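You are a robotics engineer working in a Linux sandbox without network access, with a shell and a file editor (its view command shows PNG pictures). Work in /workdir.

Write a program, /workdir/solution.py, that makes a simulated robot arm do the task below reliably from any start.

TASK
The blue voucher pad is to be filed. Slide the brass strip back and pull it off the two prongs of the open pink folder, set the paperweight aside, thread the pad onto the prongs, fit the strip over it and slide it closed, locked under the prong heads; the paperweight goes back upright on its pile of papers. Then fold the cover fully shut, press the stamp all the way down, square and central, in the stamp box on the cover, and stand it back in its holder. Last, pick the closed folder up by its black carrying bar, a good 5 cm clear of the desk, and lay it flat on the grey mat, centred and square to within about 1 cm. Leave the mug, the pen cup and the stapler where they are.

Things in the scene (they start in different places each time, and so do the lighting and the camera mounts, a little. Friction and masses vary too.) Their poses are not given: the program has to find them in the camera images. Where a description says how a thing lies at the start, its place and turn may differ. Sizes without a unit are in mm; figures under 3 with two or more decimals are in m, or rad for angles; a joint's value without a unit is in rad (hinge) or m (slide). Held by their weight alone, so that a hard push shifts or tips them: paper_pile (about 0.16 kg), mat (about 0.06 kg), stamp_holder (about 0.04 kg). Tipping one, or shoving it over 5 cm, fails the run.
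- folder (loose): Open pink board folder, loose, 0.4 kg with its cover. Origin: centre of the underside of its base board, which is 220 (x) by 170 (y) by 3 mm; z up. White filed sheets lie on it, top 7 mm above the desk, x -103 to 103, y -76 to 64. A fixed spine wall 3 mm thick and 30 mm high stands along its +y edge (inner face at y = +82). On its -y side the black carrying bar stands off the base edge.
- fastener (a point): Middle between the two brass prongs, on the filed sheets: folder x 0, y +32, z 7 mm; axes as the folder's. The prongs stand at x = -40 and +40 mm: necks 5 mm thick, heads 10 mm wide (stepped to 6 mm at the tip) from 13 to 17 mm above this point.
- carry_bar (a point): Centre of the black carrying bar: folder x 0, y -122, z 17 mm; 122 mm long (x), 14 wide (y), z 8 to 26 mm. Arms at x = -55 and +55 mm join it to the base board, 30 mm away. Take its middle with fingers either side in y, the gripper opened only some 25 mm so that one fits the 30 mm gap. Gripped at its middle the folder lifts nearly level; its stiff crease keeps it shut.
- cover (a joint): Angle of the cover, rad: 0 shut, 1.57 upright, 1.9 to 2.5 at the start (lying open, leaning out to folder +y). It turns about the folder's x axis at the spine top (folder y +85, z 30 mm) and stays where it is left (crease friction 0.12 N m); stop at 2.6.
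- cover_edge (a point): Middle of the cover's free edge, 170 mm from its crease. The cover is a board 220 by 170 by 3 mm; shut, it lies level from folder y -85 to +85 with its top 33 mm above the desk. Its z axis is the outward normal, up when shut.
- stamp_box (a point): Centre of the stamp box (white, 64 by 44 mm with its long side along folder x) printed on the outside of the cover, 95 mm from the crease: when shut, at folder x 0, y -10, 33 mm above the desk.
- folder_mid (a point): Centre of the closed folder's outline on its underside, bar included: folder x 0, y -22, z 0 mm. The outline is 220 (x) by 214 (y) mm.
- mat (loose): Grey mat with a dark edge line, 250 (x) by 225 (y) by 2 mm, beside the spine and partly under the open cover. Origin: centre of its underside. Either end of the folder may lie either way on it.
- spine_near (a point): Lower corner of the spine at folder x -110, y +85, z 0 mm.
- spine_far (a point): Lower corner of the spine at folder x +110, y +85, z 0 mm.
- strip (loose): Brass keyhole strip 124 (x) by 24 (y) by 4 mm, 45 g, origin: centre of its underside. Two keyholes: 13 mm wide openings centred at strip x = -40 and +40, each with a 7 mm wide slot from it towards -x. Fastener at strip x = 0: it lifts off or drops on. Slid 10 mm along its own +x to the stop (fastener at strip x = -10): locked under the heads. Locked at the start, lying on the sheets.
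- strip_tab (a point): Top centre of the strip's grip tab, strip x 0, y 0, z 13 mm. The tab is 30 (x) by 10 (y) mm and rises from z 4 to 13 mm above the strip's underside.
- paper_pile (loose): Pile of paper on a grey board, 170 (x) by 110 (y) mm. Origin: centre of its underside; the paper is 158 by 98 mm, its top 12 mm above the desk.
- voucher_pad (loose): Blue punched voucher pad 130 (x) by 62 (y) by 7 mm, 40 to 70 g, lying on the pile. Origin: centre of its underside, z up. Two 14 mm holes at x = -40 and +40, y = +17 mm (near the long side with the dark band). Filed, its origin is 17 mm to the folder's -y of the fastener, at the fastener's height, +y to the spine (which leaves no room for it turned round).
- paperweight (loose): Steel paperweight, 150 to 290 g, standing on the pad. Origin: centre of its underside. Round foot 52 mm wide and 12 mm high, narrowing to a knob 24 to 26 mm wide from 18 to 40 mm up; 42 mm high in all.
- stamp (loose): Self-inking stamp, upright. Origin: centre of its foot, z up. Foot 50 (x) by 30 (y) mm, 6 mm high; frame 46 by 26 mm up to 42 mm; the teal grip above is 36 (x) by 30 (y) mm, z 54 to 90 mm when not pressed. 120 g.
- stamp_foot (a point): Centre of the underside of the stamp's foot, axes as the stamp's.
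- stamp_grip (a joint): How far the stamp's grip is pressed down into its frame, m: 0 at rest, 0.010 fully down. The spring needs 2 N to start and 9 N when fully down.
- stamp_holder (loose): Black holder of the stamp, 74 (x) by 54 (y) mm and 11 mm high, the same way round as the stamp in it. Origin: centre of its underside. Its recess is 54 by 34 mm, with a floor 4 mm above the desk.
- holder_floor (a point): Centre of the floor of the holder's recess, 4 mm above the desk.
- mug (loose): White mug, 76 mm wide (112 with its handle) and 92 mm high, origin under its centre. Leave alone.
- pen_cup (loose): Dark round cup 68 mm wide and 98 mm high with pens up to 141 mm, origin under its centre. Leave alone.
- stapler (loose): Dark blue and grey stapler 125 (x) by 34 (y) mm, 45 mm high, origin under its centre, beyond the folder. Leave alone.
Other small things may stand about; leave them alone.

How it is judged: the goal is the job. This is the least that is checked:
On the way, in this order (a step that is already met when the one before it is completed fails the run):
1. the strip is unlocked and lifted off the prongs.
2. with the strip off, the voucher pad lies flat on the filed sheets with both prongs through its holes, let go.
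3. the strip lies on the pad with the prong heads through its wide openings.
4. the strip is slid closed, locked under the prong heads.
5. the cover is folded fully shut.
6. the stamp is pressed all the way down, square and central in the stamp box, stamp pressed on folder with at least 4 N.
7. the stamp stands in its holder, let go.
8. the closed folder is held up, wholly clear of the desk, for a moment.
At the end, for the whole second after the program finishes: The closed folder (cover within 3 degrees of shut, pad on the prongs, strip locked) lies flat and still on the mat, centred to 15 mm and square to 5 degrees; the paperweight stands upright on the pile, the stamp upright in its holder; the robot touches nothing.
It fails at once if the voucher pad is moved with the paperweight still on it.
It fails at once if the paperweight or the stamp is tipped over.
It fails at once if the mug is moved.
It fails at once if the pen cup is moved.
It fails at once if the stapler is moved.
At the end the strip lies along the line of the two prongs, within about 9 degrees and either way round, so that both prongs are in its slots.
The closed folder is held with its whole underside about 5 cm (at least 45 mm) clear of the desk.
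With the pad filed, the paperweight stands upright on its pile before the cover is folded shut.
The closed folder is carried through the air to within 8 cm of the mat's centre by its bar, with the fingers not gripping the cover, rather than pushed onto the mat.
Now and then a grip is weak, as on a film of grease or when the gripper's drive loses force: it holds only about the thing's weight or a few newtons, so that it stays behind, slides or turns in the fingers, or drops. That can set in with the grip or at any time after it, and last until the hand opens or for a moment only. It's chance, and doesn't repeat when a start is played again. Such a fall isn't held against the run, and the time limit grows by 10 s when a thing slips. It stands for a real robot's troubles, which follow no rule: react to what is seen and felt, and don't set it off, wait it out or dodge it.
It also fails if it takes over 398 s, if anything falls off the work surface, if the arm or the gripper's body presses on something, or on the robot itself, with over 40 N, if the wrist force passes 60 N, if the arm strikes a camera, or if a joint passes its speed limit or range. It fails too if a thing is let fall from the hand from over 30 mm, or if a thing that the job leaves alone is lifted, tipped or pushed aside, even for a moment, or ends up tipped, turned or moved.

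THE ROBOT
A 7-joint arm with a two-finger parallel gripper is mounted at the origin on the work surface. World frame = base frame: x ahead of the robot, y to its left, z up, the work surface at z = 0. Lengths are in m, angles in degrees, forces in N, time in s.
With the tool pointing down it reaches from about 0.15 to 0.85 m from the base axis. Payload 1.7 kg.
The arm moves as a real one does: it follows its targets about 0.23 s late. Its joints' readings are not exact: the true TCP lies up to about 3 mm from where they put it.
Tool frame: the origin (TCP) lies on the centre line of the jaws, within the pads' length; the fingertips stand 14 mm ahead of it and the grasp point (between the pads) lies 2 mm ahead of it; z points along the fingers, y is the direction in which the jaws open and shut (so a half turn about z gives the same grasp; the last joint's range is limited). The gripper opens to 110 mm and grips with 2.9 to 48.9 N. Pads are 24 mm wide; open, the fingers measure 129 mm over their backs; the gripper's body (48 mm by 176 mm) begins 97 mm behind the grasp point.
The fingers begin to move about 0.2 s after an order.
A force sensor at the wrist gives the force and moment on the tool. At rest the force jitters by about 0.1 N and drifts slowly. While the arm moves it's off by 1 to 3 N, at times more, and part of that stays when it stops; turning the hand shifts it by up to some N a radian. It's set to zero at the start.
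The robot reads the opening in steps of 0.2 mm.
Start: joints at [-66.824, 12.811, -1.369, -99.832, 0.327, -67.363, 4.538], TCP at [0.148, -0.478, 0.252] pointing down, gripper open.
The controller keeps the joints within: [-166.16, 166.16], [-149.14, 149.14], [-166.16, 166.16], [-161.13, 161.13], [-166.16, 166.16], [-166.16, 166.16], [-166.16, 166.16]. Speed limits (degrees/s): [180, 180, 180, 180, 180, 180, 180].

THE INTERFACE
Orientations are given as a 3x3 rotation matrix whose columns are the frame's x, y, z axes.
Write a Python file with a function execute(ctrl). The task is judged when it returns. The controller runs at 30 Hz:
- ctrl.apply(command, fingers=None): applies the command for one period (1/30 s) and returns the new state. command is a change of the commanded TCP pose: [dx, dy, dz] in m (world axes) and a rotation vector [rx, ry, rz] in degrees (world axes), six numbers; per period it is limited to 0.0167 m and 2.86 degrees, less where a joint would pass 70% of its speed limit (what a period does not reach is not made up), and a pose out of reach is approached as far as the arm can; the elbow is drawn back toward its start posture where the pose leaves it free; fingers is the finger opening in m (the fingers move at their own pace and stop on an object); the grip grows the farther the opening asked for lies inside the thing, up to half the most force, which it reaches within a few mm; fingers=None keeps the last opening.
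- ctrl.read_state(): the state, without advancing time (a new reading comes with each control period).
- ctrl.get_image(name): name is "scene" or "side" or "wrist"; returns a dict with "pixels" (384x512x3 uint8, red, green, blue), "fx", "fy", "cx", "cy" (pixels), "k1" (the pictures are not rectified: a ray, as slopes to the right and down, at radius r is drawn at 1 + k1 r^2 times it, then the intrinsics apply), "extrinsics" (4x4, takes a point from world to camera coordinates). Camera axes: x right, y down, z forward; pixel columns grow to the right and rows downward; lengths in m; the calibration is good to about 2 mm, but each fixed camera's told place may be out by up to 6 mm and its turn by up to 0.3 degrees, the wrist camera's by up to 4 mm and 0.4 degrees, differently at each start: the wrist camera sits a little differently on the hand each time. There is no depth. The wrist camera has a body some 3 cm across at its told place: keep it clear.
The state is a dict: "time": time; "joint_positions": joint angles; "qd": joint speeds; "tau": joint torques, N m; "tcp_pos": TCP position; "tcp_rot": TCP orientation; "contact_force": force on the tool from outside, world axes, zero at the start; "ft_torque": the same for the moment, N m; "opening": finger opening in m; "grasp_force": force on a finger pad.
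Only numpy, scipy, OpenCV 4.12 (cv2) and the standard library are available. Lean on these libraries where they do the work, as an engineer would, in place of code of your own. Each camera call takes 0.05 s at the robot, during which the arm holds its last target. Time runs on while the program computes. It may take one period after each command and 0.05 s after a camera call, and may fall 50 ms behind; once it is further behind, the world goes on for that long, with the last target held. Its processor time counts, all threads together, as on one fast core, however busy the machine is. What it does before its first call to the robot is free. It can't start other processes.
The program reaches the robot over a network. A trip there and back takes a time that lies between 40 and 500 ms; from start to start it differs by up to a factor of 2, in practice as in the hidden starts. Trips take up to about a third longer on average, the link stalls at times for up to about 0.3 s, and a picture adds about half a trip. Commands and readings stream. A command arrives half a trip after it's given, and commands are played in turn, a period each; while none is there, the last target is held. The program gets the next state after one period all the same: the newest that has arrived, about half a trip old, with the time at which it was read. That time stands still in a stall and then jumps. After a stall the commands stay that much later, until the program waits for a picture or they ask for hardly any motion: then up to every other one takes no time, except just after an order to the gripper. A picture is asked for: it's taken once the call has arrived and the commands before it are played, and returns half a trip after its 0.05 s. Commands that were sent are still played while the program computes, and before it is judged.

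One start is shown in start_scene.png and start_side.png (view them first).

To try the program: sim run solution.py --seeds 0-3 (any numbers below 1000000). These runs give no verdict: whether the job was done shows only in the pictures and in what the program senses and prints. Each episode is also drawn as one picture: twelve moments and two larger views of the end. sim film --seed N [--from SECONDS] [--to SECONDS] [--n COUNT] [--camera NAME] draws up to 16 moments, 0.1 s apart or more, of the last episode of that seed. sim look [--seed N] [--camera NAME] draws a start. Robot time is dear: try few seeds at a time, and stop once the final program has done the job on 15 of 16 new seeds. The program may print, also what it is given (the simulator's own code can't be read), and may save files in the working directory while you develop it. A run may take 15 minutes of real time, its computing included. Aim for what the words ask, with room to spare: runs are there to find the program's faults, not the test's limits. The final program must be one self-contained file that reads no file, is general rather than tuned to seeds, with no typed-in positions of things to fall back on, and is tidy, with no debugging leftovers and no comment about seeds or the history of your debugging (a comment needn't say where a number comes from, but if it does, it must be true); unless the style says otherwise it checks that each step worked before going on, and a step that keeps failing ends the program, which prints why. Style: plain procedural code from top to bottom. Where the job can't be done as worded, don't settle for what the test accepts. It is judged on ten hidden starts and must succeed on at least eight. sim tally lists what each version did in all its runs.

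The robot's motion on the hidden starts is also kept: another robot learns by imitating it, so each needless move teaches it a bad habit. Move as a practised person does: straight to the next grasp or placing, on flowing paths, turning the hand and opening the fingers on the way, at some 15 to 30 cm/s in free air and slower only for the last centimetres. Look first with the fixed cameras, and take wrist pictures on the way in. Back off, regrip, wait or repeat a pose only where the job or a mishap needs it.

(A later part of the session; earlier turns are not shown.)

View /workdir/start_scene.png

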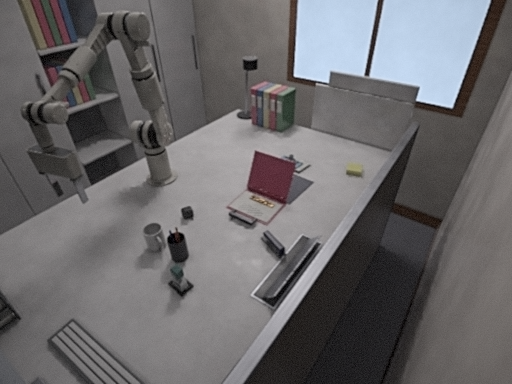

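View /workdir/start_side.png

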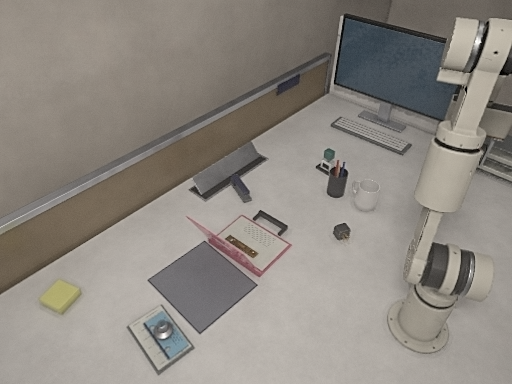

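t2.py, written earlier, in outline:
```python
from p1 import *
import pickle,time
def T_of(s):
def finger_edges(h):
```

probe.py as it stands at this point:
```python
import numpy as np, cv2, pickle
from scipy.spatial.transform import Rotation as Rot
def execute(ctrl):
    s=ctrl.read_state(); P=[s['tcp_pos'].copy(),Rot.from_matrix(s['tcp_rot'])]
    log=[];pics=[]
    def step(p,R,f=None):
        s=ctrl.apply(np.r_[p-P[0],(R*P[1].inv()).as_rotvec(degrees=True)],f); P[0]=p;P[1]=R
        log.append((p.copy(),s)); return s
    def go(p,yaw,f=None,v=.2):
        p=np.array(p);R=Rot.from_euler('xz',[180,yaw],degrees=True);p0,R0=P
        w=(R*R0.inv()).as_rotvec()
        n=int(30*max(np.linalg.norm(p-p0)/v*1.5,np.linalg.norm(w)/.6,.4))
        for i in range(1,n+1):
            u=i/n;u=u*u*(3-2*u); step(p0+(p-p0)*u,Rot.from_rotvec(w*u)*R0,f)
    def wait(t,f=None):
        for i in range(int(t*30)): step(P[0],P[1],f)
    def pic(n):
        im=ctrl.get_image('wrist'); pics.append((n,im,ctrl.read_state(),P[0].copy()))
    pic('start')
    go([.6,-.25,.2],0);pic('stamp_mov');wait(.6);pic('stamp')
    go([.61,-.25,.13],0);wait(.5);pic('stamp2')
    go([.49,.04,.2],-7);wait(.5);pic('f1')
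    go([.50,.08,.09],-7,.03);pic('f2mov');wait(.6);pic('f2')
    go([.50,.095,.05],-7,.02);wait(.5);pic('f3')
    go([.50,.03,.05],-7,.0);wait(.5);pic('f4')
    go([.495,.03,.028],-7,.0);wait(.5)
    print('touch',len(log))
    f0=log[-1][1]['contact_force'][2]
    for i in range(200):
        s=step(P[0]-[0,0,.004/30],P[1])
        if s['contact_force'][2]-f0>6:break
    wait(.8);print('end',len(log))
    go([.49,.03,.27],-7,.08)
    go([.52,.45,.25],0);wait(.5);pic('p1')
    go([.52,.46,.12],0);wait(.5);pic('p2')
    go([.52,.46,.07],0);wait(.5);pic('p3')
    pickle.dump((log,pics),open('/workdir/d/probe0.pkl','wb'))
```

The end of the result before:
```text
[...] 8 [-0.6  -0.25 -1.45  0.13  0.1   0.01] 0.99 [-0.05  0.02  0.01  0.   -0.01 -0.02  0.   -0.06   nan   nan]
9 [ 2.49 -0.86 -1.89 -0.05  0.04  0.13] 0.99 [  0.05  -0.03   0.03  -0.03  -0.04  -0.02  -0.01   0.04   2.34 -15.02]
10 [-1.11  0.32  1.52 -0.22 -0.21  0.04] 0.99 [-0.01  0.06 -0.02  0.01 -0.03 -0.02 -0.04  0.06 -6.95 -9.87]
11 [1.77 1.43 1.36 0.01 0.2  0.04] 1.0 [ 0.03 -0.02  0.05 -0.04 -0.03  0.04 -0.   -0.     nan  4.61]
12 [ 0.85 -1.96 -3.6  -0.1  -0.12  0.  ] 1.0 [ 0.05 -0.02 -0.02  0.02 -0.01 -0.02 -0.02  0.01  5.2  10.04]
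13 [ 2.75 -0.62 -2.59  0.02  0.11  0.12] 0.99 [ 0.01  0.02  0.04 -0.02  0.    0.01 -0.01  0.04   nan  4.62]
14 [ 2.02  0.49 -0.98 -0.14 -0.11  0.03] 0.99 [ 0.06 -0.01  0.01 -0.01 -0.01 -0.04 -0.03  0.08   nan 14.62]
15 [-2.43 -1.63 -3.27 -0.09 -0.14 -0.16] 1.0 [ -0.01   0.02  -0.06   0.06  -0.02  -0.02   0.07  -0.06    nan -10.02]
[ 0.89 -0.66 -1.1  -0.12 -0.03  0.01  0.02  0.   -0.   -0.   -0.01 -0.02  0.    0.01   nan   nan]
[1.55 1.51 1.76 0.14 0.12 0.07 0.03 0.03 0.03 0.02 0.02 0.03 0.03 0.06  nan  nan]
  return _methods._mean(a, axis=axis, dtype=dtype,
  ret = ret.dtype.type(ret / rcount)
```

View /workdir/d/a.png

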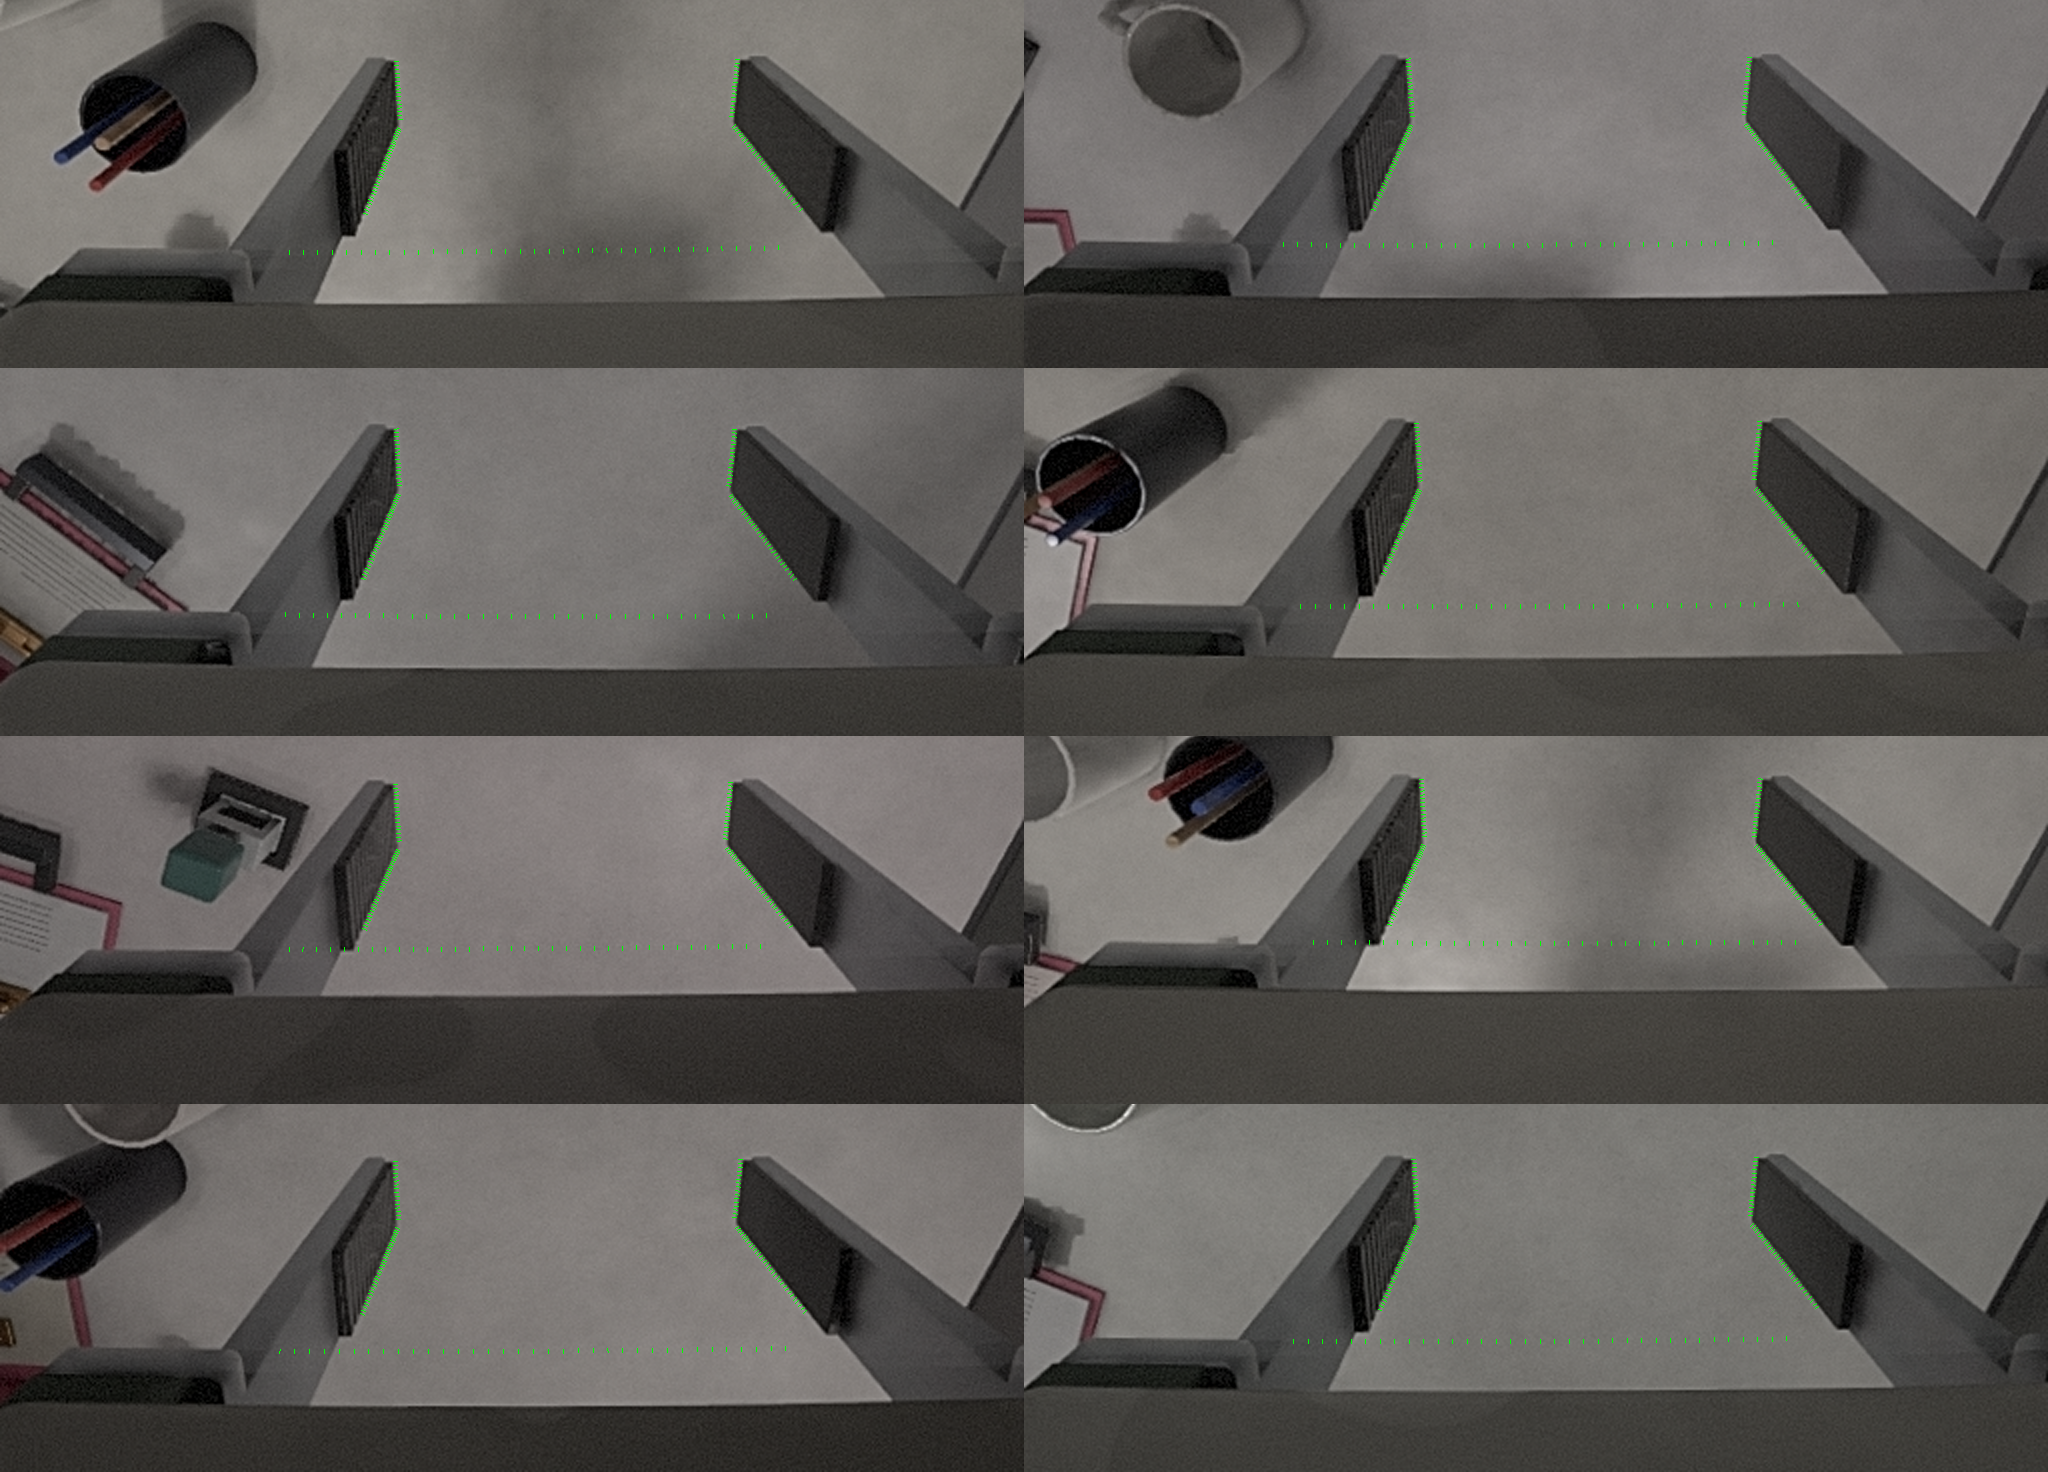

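```bash
cd /workdir; cat > t3.py <<'E'
from t2 import *
log,pics=pickle.load(open('d/probe0.pkl','rb'))
D={n:(prepare(im),s) for n,im,s,p in pics}
v,s=D['start'];T=T_of(s)
mount=np.linalg.inv(T)@np.linalg.inv(v['extrinsics'])
es=finger_edges(55.2)
for e in es: e[:,3:6]*=-1
T2,q=fit(v,np.vstack(es[:4]),T,[3,3,3,.25,.25,.25],(12,6,3,2),lambda c: mount@pose(*c)@np.linalg.inv(mount))
true=np.linalg.inv(T2)@np.linalg.inv(v['extrinsics'])
print(numbers(true),numbers(mount))
def V(n):
    v,s=D[n]; H=np.linalg.inv(v['extrinsics'])@np.linalg.inv(mount); h=s['opening']*500
    v=dict(v,extrinsics=np.linalg.inv(H@true))
    return hide(v,box(H,(-14,14),(h-1.5,h+12),(-95,15)),box(H,(-14,14),(-h+1.5,-h-12),(-95,15)),box(H,(-25,25),(-90,90),(-110,-93)))
def res(v,es,T):
    r=[]
    for e in es:
        t,n,f,vis=find_edges(v,e,T,3); uv,_=edge_normals(v,e,T); dd=((t-uv)*n).sum(1)[f]; r+=[np.median(dd) if len(dd) else 9]
    return np.array(r)
def sides(x0,x1,y0,y1,z,m):
    c=[(x0,y0,z),(x1,y0,z),(x1,y1,z),(x0,y1,z)];return [line(c[i-1],c[i],m) for i in range(4)]
SH=sides(-103,103,-76,64,7,LIGHT);ST=sides(-62,62,-12,12,4,BRASS)
out=[]
for n in('f1','f2mov','f2','f3','f4'):
    v=V(n);t=time.time()
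    F,q=fit(v,np.vstack(SH),pose(482,88,0,-10),[10,10,3,5,0,0],(14,6,2));t=time.time()-t
    F6,q6=fit(v,np.vstack(SH),F,[10,10,3,5,2,2],(2,2))
    S,qs=fit(v,np.vstack(ST),F@pose(10,32,7),[5,5,0,5,0,0],(4,2))
    print(n,numbers(F),q,res(v,SH,F),numbers(F6),t,'\n    strip',relative(F,S),qs,res(v,ST,S))
    if n in('f2','f4'):out.append(show(v,np.vstack(SH),F,2))
PD=sides(-65,65,-31,25,7,BLUE)+[line((65,31,7),(-65,31,7),DARK),circle(40,17,7,7,-BLUE,12)]
PD[-1][:,3:6]*=-1;PD[-1][:,6:]*=-1
PL=sides(-79,79,-49,49,12,LIGHT)
for n in('p1','p2','p3'):
    v=V(n)
    P,sc=search(v,PAD_PATTERN,(520,460),30,range(0,360,6),3)
    P,q=fit(v,np.vstack(PD),P@pose(0,0,12),[10,10,3,5,0,0],(8,4,2))
    L,ql=fit(v,np.vstack(PL),P@pose(0,0,-12),[10,10,3,5,0,0],(20,8,4,2))
    print(n,sc,numbers(P),q,res(v,PD,P),numbers(L),ql,res(v,PL,L))
out.append(show(v,np.vstack(PD),P,2))
HO=sides(-37,37,-27,27,11,DARK);GR=sides(-18,18,-15,15,90,TEAL)
for n in('stamp_mov','stamp','stamp2'):
    v=V(n)
    G,sc=search(v,GRIP_PATTERN,(615,-240),30,range(-90,90,6),2)
    H,sh=search(hide(v,box(G,(-18,18),(-15,15),(50,90))),HOLDER_PATTERN,numbers(G),8,range(-90,90,4),2)
    H2,q=fit(hide(v,box(G,(-20,20),(-17,17),(50,90))),np.vstack(HO),H,[10,10,3,5,0,0],(6,3,2))
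    G2,q2=fit(v,np.vstack([GR[0],GR[1],GR[3]]),H2@pose(0,0,4),[10,10,0,2,0,0],(6,3,2))
    print(n,sc,sh,numbers(G),numbers(H),numbers(H2),q,res(v,HO,H2),'\n   ',relative(H2,G2),q2,res(v,GR,G2))
o=show(v,np.vstack(HO),H2,2);o[v['seen'].repeat(2,0).repeat(2,1)==0]//=2;out.append(o)
cv2.imwrite('d/a.png',np.vstack([np.hstack(out[r*2:r*2+2]) for r in range(2)]))
E
python3 t3.py
```

View /workdir/d/a.png

```text
[  77.    -17.98 -162.15   90.3     0.27  -14.73] [  76.24  -15.44 -163.46   89.99   -0.    -14.74]
f1 [490.68  72.43   0.88  -8.48   0.     0.  ] 0.9710144927536232 [-0.12  0.07 -0.06  0.13] [490.61  72.44   1.18  -8.46  -0.42  -0.05] 0.01105642318725586 
    strip [10.29 31.51  7.   -0.06  0.    0.  ] 0.7142857142857143 [-0.06  0.42 -0.03  0.11]
f2mov [490.96  72.78   0.72  -8.51   0.     0.  ] 0.983957219251337 [-0.1   0.04 -0.01  0.04] [490.92  72.78   0.86  -8.51  -0.23   0.12] 0.010713815689086914 
    strip [10.62 31.38  7.   -0.02  0.    0.  ] 0.7564102564102564 [ 0.2   0.1   0.05 -0.  ]
f2 [493.4   76.13 -23.6   -8.48   0.     0.  ] 0.7978723404255319 [ 9.   -0.01  0.    0.  ] [493.38  76.09 -23.43  -8.47   0.07   0.28] 0.010392904281616211 
    strip [10.01 29.38  7.   -0.11  0.    0.  ] 0.45454545454545453 [9.   9.   9.   0.01]
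f3 [480.21  76.73 -19.95  -8.47   0.     0.  ] 0.5962732919254659 [ 9.   -0.01  9.    0.  ] [480.21  76.73 -19.98  -8.47  -0.11   0.01] 0.012343883514404297 
    strip [10. 32.  7.  0.  0.  0.] 0.0 [9.   4.16 9.   9.  ]
f4 [492.35  86.06   4.52  -8.44   0.     0.  ] 0.7153846153846154 [ 9.   -0.    0.01  0.  ] [492.36  86.09   4.53  -8.46  -0.11  -0.05] 0.011380195617675781 
    strip [10. 32.  7.  0.  0.  0.] 0.0 [ 9.   -3.67  1.61  9.  ]
p1 0.4711928 [530.07 456.13   9.38  -7.26   0.     0.  ] 0.711864406779661 [ 0.06 -0.07  0.02  0.42 -0.2   0.14] [527.46 465.31   0.89  -5.5    0.     0.  ] 0.9573170731707317 [-0.1   0.1  -0.07  0.14]
p2 0.46860695 [530.11 456.23  10.31  -7.21   0.     0.  ] 0.6892655367231638 [ 0.2  -0.11  0.09  0.17 -0.23 -0.06] [527.24 465.44   0.02  -5.41   0.     0.  ] 0.9324324324324325 [-0.13  0.08 -0.08  0.17]
p3 0.45473483 [530.07 456.32  10.67  -7.29   0.     0.  ] 0.6779661016949152 [ 0.2  -0.17  0.08  0.13 -0.21 -0.19] [527.04 465.57   0.12  -5.45   0.     0.  ] 0.9929577464788732 [-0.03  0.03 -0.03  0.05]
stamp_mov 0.7670302 0.41143093 [ 623. -244.    0.    0.    0.    0.] [ 627. -246.    0.   -2.    0.    0.] [ 629.05 -244.93   -3.37   -2.62    0.      0.  ] 0.8676470588235294 [ 4.17 -0.03  0.11 -0.03] 
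    [-3.93  0.66  4.   -0.11  0.    0.  ] 0.6764705882352942 [ 0.01  0.15 -0.55  0.18]
stamp 0.75761324 0.44554797 [ 623. -244.    0.    0.    0.    0.] [ 627. -246.    0.   -2.    0.    0.] [ 628.38 -244.97   -2.92   -2.42    0.      0.  ] 0.855072463768116 [ 3.85 -0.04 -0.07 -0.03] 
    [-3.45  0.75  4.   -0.68  0.    0.  ] 0.6470588235294118 [-0.09  0.04 -1.18  0.01]
stamp2 0.80025023 0.3785464 [ 625. -244.    0.    0.    0.    0.] [ 629. -246.    0.   -2.    0.    0.] [ 629.24 -244.94   -1.88   -2.29    0.      0.  ] 0.7857142857142857 [-0.19 -0.1   0.04 -0.05] 
    [-3.77  0.67  4.    0.36  0.    0.  ] 0.5 [ 0.03 -0.86 -1.62 -0.03]
```

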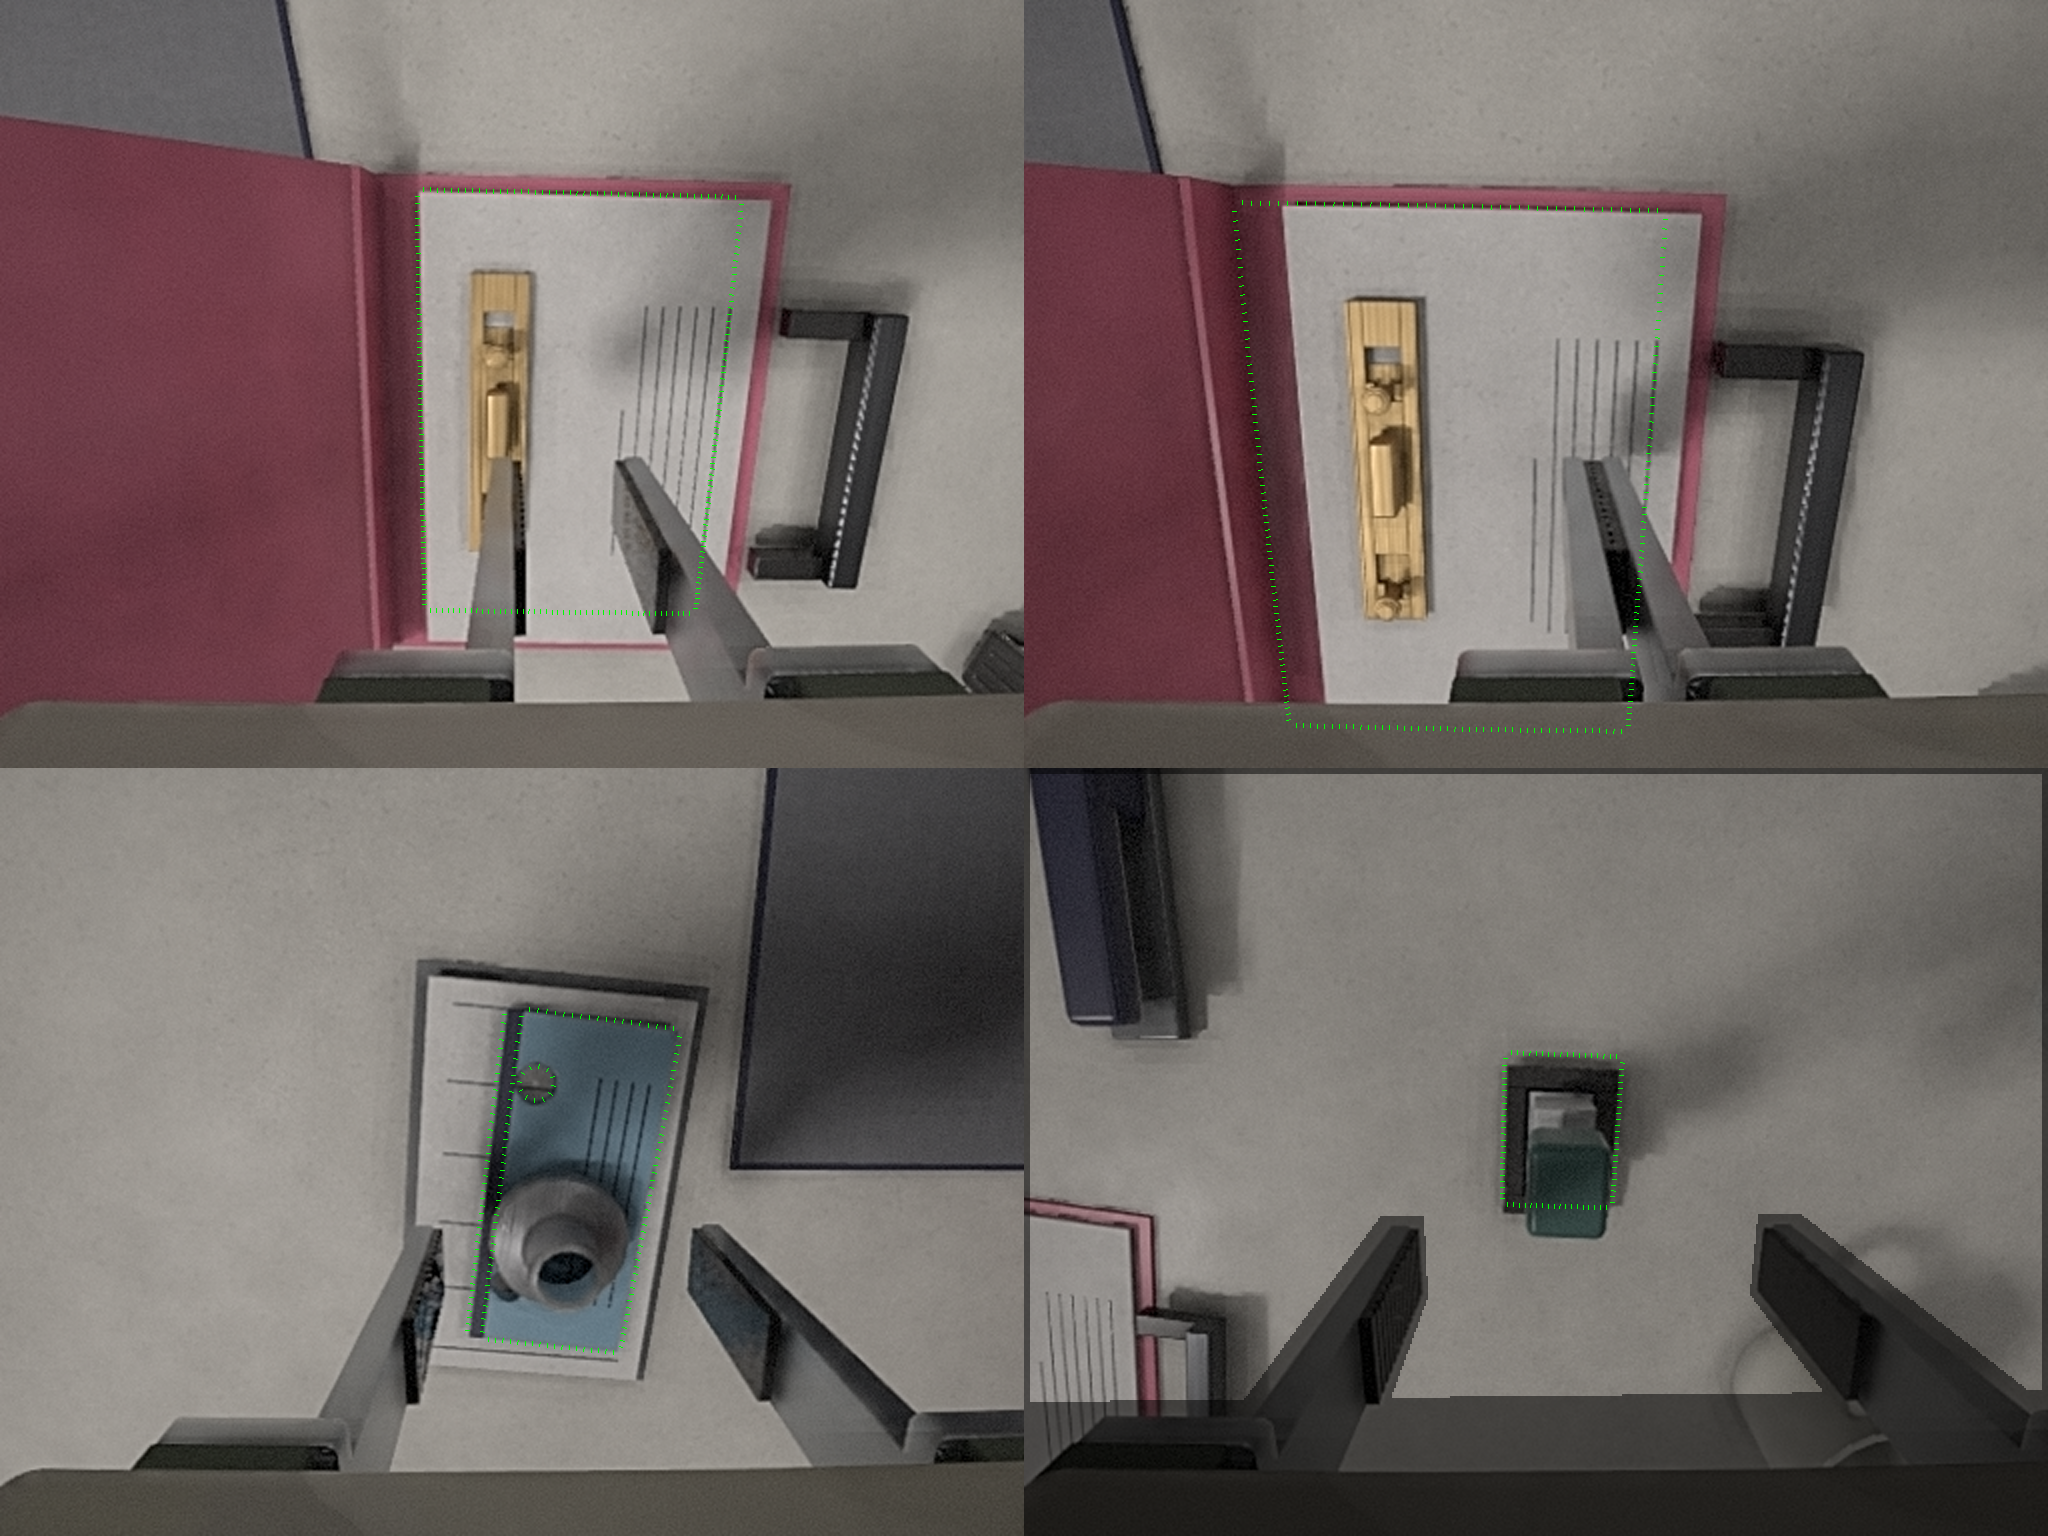

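```bash
cd /workdir; cat > t4.py <<'E'
import t2,p1
from t2 import *
log,pics=pickle.load(open('d/probe0.pkl','rb'))
def sides(x0,x1,y0,y1,z,m):
    c=[(x0,y0,z),(x1,y0,z),(x1,y1,z),(x0,y1,z)];return [line(c[i-1],c[i],m) for i in range(4)]
def res(v,es,T):
    r=[]
    for e in es:
        t,n,f,vis=find_edges(v,e,T,3); uv,_=edge_normals(v,e,T); dd=((t-uv)*n).sum(1)[f]; r+=[np.median(dd) if len(dd) else 9]
    return np.array(r)
for g in(1,1.6,2.2):
  print('gamma',g)
  D={n:(prepare(im),s) for n,im,s,p in pics}
  for n in D: D[n][0]['rgb']=D[n][0]['rgb']**g
  v,s=D['start'];T=T_of(s)
  mount=np.linalg.inv(T)@np.linalg.inv(v['extrinsics'])
  es=finger_edges(55.2)
  for e in es: e[:,3:6]*=-1
  T2,q=fit(v,np.vstack(es[:4]),T,[3,3,3,.25,.25,.25],(12,6,3,2),lambda c: mount@pose(*c)@np.linalg.inv(mount))
  true=np.linalg.inv(T2)@np.linalg.inv(v['extrinsics']);print(numbers(true))
  def V(n):
    v,s=D[n]; H=np.linalg.inv(v['extrinsics'])@np.linalg.inv(mount); h=s['opening']*500
    v=dict(v,extrinsics=np.linalg.inv(H@true))
    return hide(v,box(H,(-14,14),(h-1.5,h+12),(-95,15)),box(H,(-14,14),(-h+1.5,-h-12),(-95,15)),box(H,(-25,25),(-90,90),(-110,-93)))
  SH=sides(-103,103,-76,64,7,LIGHT);ST=sides(-62,62,-12,12,4,BRASS)
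  for n in('f1','f2mov','f2','f3','f4'):
    v=V(n)
    F,q=fit(v,np.vstack(SH),pose(490,72,0,-8.5),[10,10,3,5,0,0],(4,2))
    S,qs=fit(v,np.vstack(ST),F@pose(10,32,7),[5,5,0,5,0,0],(4,2))
    print(n,numbers(F)[:4],res(v,SH,F),'strip',relative(F,S)[:4],round(qs,2),res(v,ST,F@pose(10,32,7)))
  PD=sides(-65,65,-31,25,7,BLUE)+[line((65,31,7),(-65,31,7),DARK),circle(40,17,7,7,BLUE,12)]+sides(-65,65,-31,25,7,np.array([-1,0,0]))
  PD[5][:,3:6]*=-1
  PL=sides(-79,79,-49,49,12,LIGHT)
  for n in('p1','p2','p3'):
    v=V(n)
    L,ql=fit(v,np.vstack(PL),pose(527,465,0,-5.5),[10,10,3,5,0,0],(4,2))
    P,q=fit(v,np.vstack(PD[:6]),pose(530,456,12+numbers(L)[2],-7.3),[10,10,0,5,0,0],(4,2))
    print(n,numbers(P)[:4],res(v,PD,P))
  HO=sides(-37,37,-27,27,11,DARK);GR=sides(-18,18,-15,15,90,TEAL)
  for n in('stamp','stamp2'):
    v=V(n)
    H,q=fit(hide(v,box(pose(625,-245,0,-2.3),(-20,20),(-17,17),(50,90))),np.vstack(HO),pose(625,-245,0,-2.3),[10,10,2,5,0,0],(3,2))
    print(n,numbers(H)[:4],res(v,HO,H),res(v,GR,H@pose(0,0,4)))
# paperweight
v=V('p3');k=8
o=cv2.resize(v['pixels'][210:310,240:340,::-1],None,fx=k,fy=k,interpolation=cv2.INTER_CUBIC);o=np.clip(o*1.4,0,255).astype(np.uint8)
W,q=fit(v,circle(0,0,10,26,-BLUE,40),P@pose(-10,0,7),[10,10,0,0,0,0],(12,6,3,2));print(relative(P,W),q)
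o2=o.copy()
for z,r in((0,26),(12,26),(18,12),(40,13),(42,10)):
    for p in project(v,transform(W,circle(0,0,z,r,DARK,60)[:,:3]*MM)): cv2.circle(o2,tuple(((p-[240,210]+.5)*k).astype(int).tolist()),2,(0,255,0) if z else (0,0,255),-1)
cv2.imwrite('d/a.png',np.hstack([o,o2]))
E
python3 t4.py
```

View /workdir/d/a.png

```text
gamma 1
[  77.    -17.98 -162.15   90.3     0.27  -14.73]
f1 [490.67  72.42   0.85  -8.48] [-0.09  0.07 -0.06  0.15] strip [10.29 31.52  7.   -0.09] 0.71 [-0.23  0.79  0.14 -0.21]
f2mov [490.96  72.77   0.71  -8.52] [-0.1   0.04 -0.01  0.05] strip [10.62 31.38  7.   -0.05] 0.76 [-0.38  0.55  0.74 -0.62]
f2 [490.96  72.85   0.92  -8.5 ] [ 9.   -0.    0.01 -0.  ] strip [10.55 31.45  7.   -0.08] 0.84 [ 9.    0.61  0.51 -0.66]
f3 [491.09  72.97   0.61  -8.48] [ 9.   -0.02 -0.01 -0.  ] strip [10.66 31.2   7.    0.33] 0.72 [ 9.    0.7   0.94 -1.06]
f4 [490.57  72.55   0.41  -8.45] [9.   0.01 0.01 0.01] strip [10.97 31.4   7.   -0.21] 0.6 [-0.51  1.19  9.   -0.47]
p1 [530.32 456.24  12.94  -7.02] [-0.57 -0.19 -0.13  0.23 -0.37  0.14 -0.1   2.02  1.98  4.05]
p2 [530.25 456.35  12.03  -7.25] [-0.47 -0.42 -0.08  0.08 -0.39 -0.13  0.05  0.41  2.11 -2.46]
p3 [530.17 456.32  12.12  -7.24] [-0.62 -0.66 -0.07  0.13 -0.29 -0.17 -0.1  -0.22  2.11 -1.86]
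stamp [ 623.94 -244.79   -1.7    -2.48] [ 0.77 -0.14  3.08 -0.05] [-0.24 -0.64 -0.47  0.86]
stamp2 [ 624.09 -244.76   -0.96   -2.33] [ 0.28 -0.39  0.02 -0.05] [-1.66 -3.24 -0.35  0.9 ]
gamma 1.6
[  77.07  -17.99 -162.37   90.29    0.26  -14.71]
f1 [490.79  72.5    0.74  -8.49] [-0.1   0.06 -0.04  0.09] strip [ 9.49 31.81  7.    0.38] 0.65 [-0.7   0.15 -0.51 -0.23]
f2mov [491.06  72.77   0.72  -8.5 ] [-0.08  0.03 -0.01  0.03] strip [ 9.79 31.92  7.   -0.13] 0.91 [ 9.    0.07 -0.22 -0.03]
f2 [491.07  72.83   0.91  -8.49] [ 9.   -0.01  0.    0.01] strip [ 9.81 31.86  7.   -0.08] 0.83 [ 9.    0.2  -0.22 -0.13]
f3 [491.2   72.95   0.65  -8.47] [ 9.   -0.02 -0.02 -0.01] strip [ 9.89 31.72  7.    0.16] 0.81 [ 9.    0.47 -0.14 -0.19]
f4 [490.66  72.6    0.48  -8.45] [ 9.   -0.   -0.    0.01] strip [ 9.91 31.97  7.    0.12] 0.77 [-0.59 -0.02 -0.14 -0.05]
p1 [530.01 456.26  12.39  -7.29] [-0.24 -0.42 -0.02  0.16 -0.16 -0.02 -0.29  2.17  2.49  4.15]
p2 [530.07 456.34  11.88  -7.29] [-0.16 -0.48  0.01  0.08 -0.15 -0.31 -0.05  0.43  2.55 -2.63]
p3 [530.05 456.34  12.1   -7.28] [ 0.48 -0.41  0.01  0.09 -0.04 -0.82 -0.22 -0.03  2.98 -2.44]
stamp [ 624.37 -244.65   -0.32   -2.49] [ 1.12 -0.14  3.66 -0.05] [ 0.65 -0.63 -1.68  0.6 ]
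stamp2 [ 624.46 -244.58    0.23   -2.52] [ 0.28 -0.35 -0.   -0.07] [-0.11 -0.18 -1.47  0.9 ]
gamma 2.2
[  77.12  -18.01 -162.56   90.29    0.26  -14.69]
f1 [490.89  72.56   0.57  -8.49] [-0.08  0.05 -0.02  0.06] strip [ 9.15 31.97  7.    0.64] 0.63 [-0.92  0.02 -0.64 -0.36]
f2mov [491.15  72.76   0.72  -8.48] [-0.06  0.02 -0.01  0.04] strip [ 9.73 32.23  7.   -0.1 ] 0.87 [-1.11 -0.12 -0.34  0.3 ]
f2 [491.17  72.82   0.88  -8.47] [ 9.   -0.01 -0.01  0.01] strip [ 9.7  32.17  7.   -0.17] 0.73 [ 9.    0.08 -0.38  0.36]
f3 [491.3   72.93   0.68  -8.46] [ 9.   -0.03 -0.01  0.01] strip [ 9.82 31.87  7.    0.22] 0.85 [ 9.    0.19 -0.23  0.1 ]
f4 [490.73  72.64   0.56  -8.44] [ 9. -0.  0. -0.] strip [ 9.86 32.03  7.    0.16] 0.76 [-1.03 -0.03 -0.18 -0.04]
p1 [530.   456.4   11.84  -7.31] [ 0.36 -0.45  0.04  0.04 -0.08 -0.19 -0.12  2.53  2.69  4.19]
p2 [530.08 456.4   11.73  -7.3 ] [ 0.48 -0.49  0.03  0.01 -0.05 -0.46 -0.    1.15  3.11 -2.63]
p3 [530.05 456.42  12.06  -7.28] [ 0.87  0.07  0.1   0.    0.03 -0.8  -0.2   0.13  2.91 -2.64]
stamp [ 624.61 -244.52    0.62   -2.51] [ 1.08 -0.08  3.75 -0.02] [ 0.9  -2.58 -2.72  0.56]
stamp2 [ 624.64 -244.48    0.64   -2.38] [ 0.27 -0.13  0.11 -0.01] [ 0.03  0.44 -1.47  0.79]
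[-10.   0.   7.   0.   0.   0.] 0.0
```

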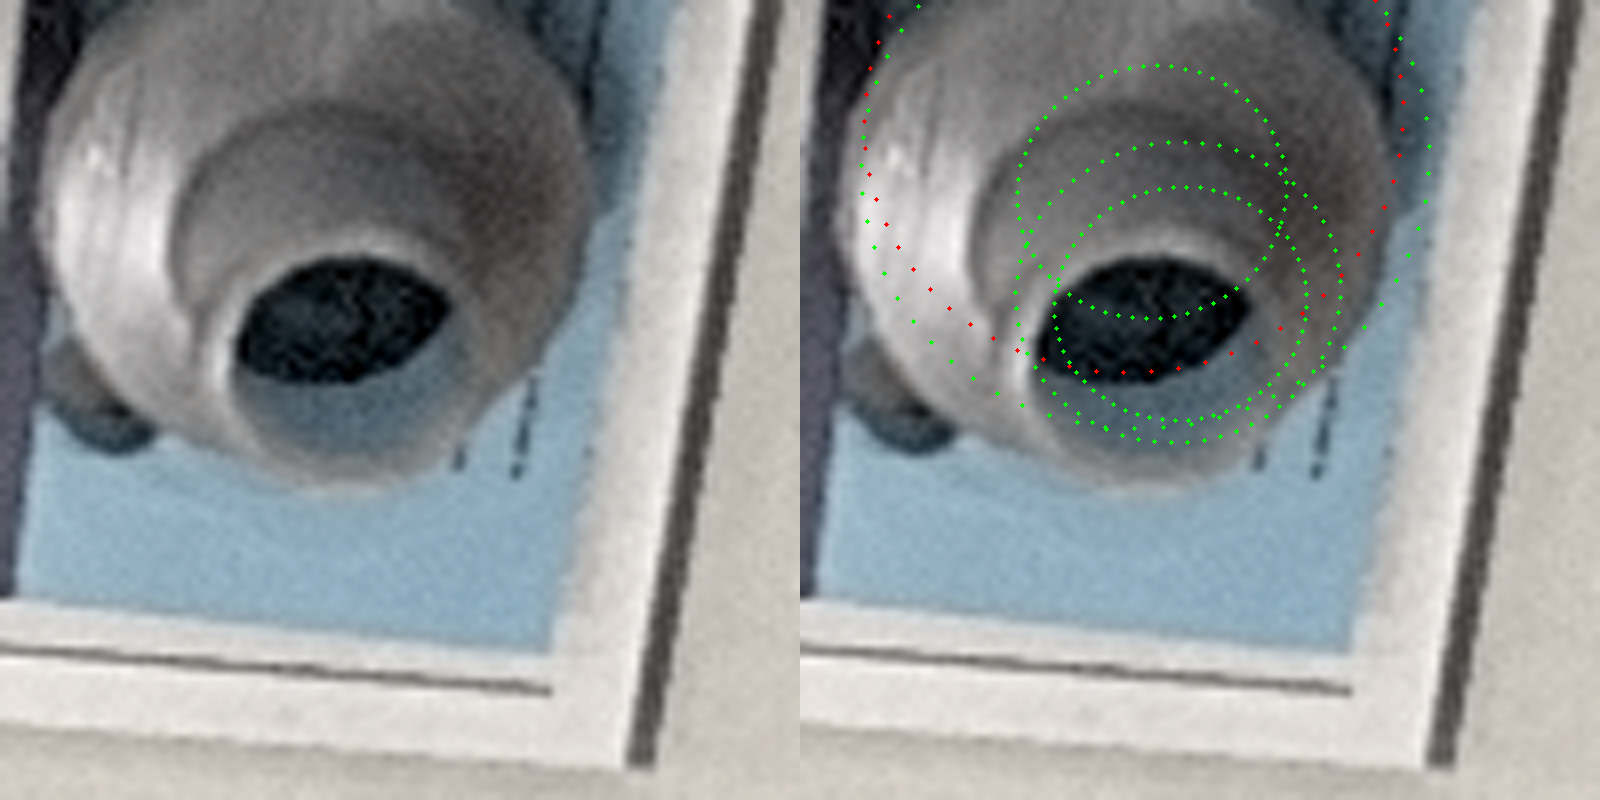

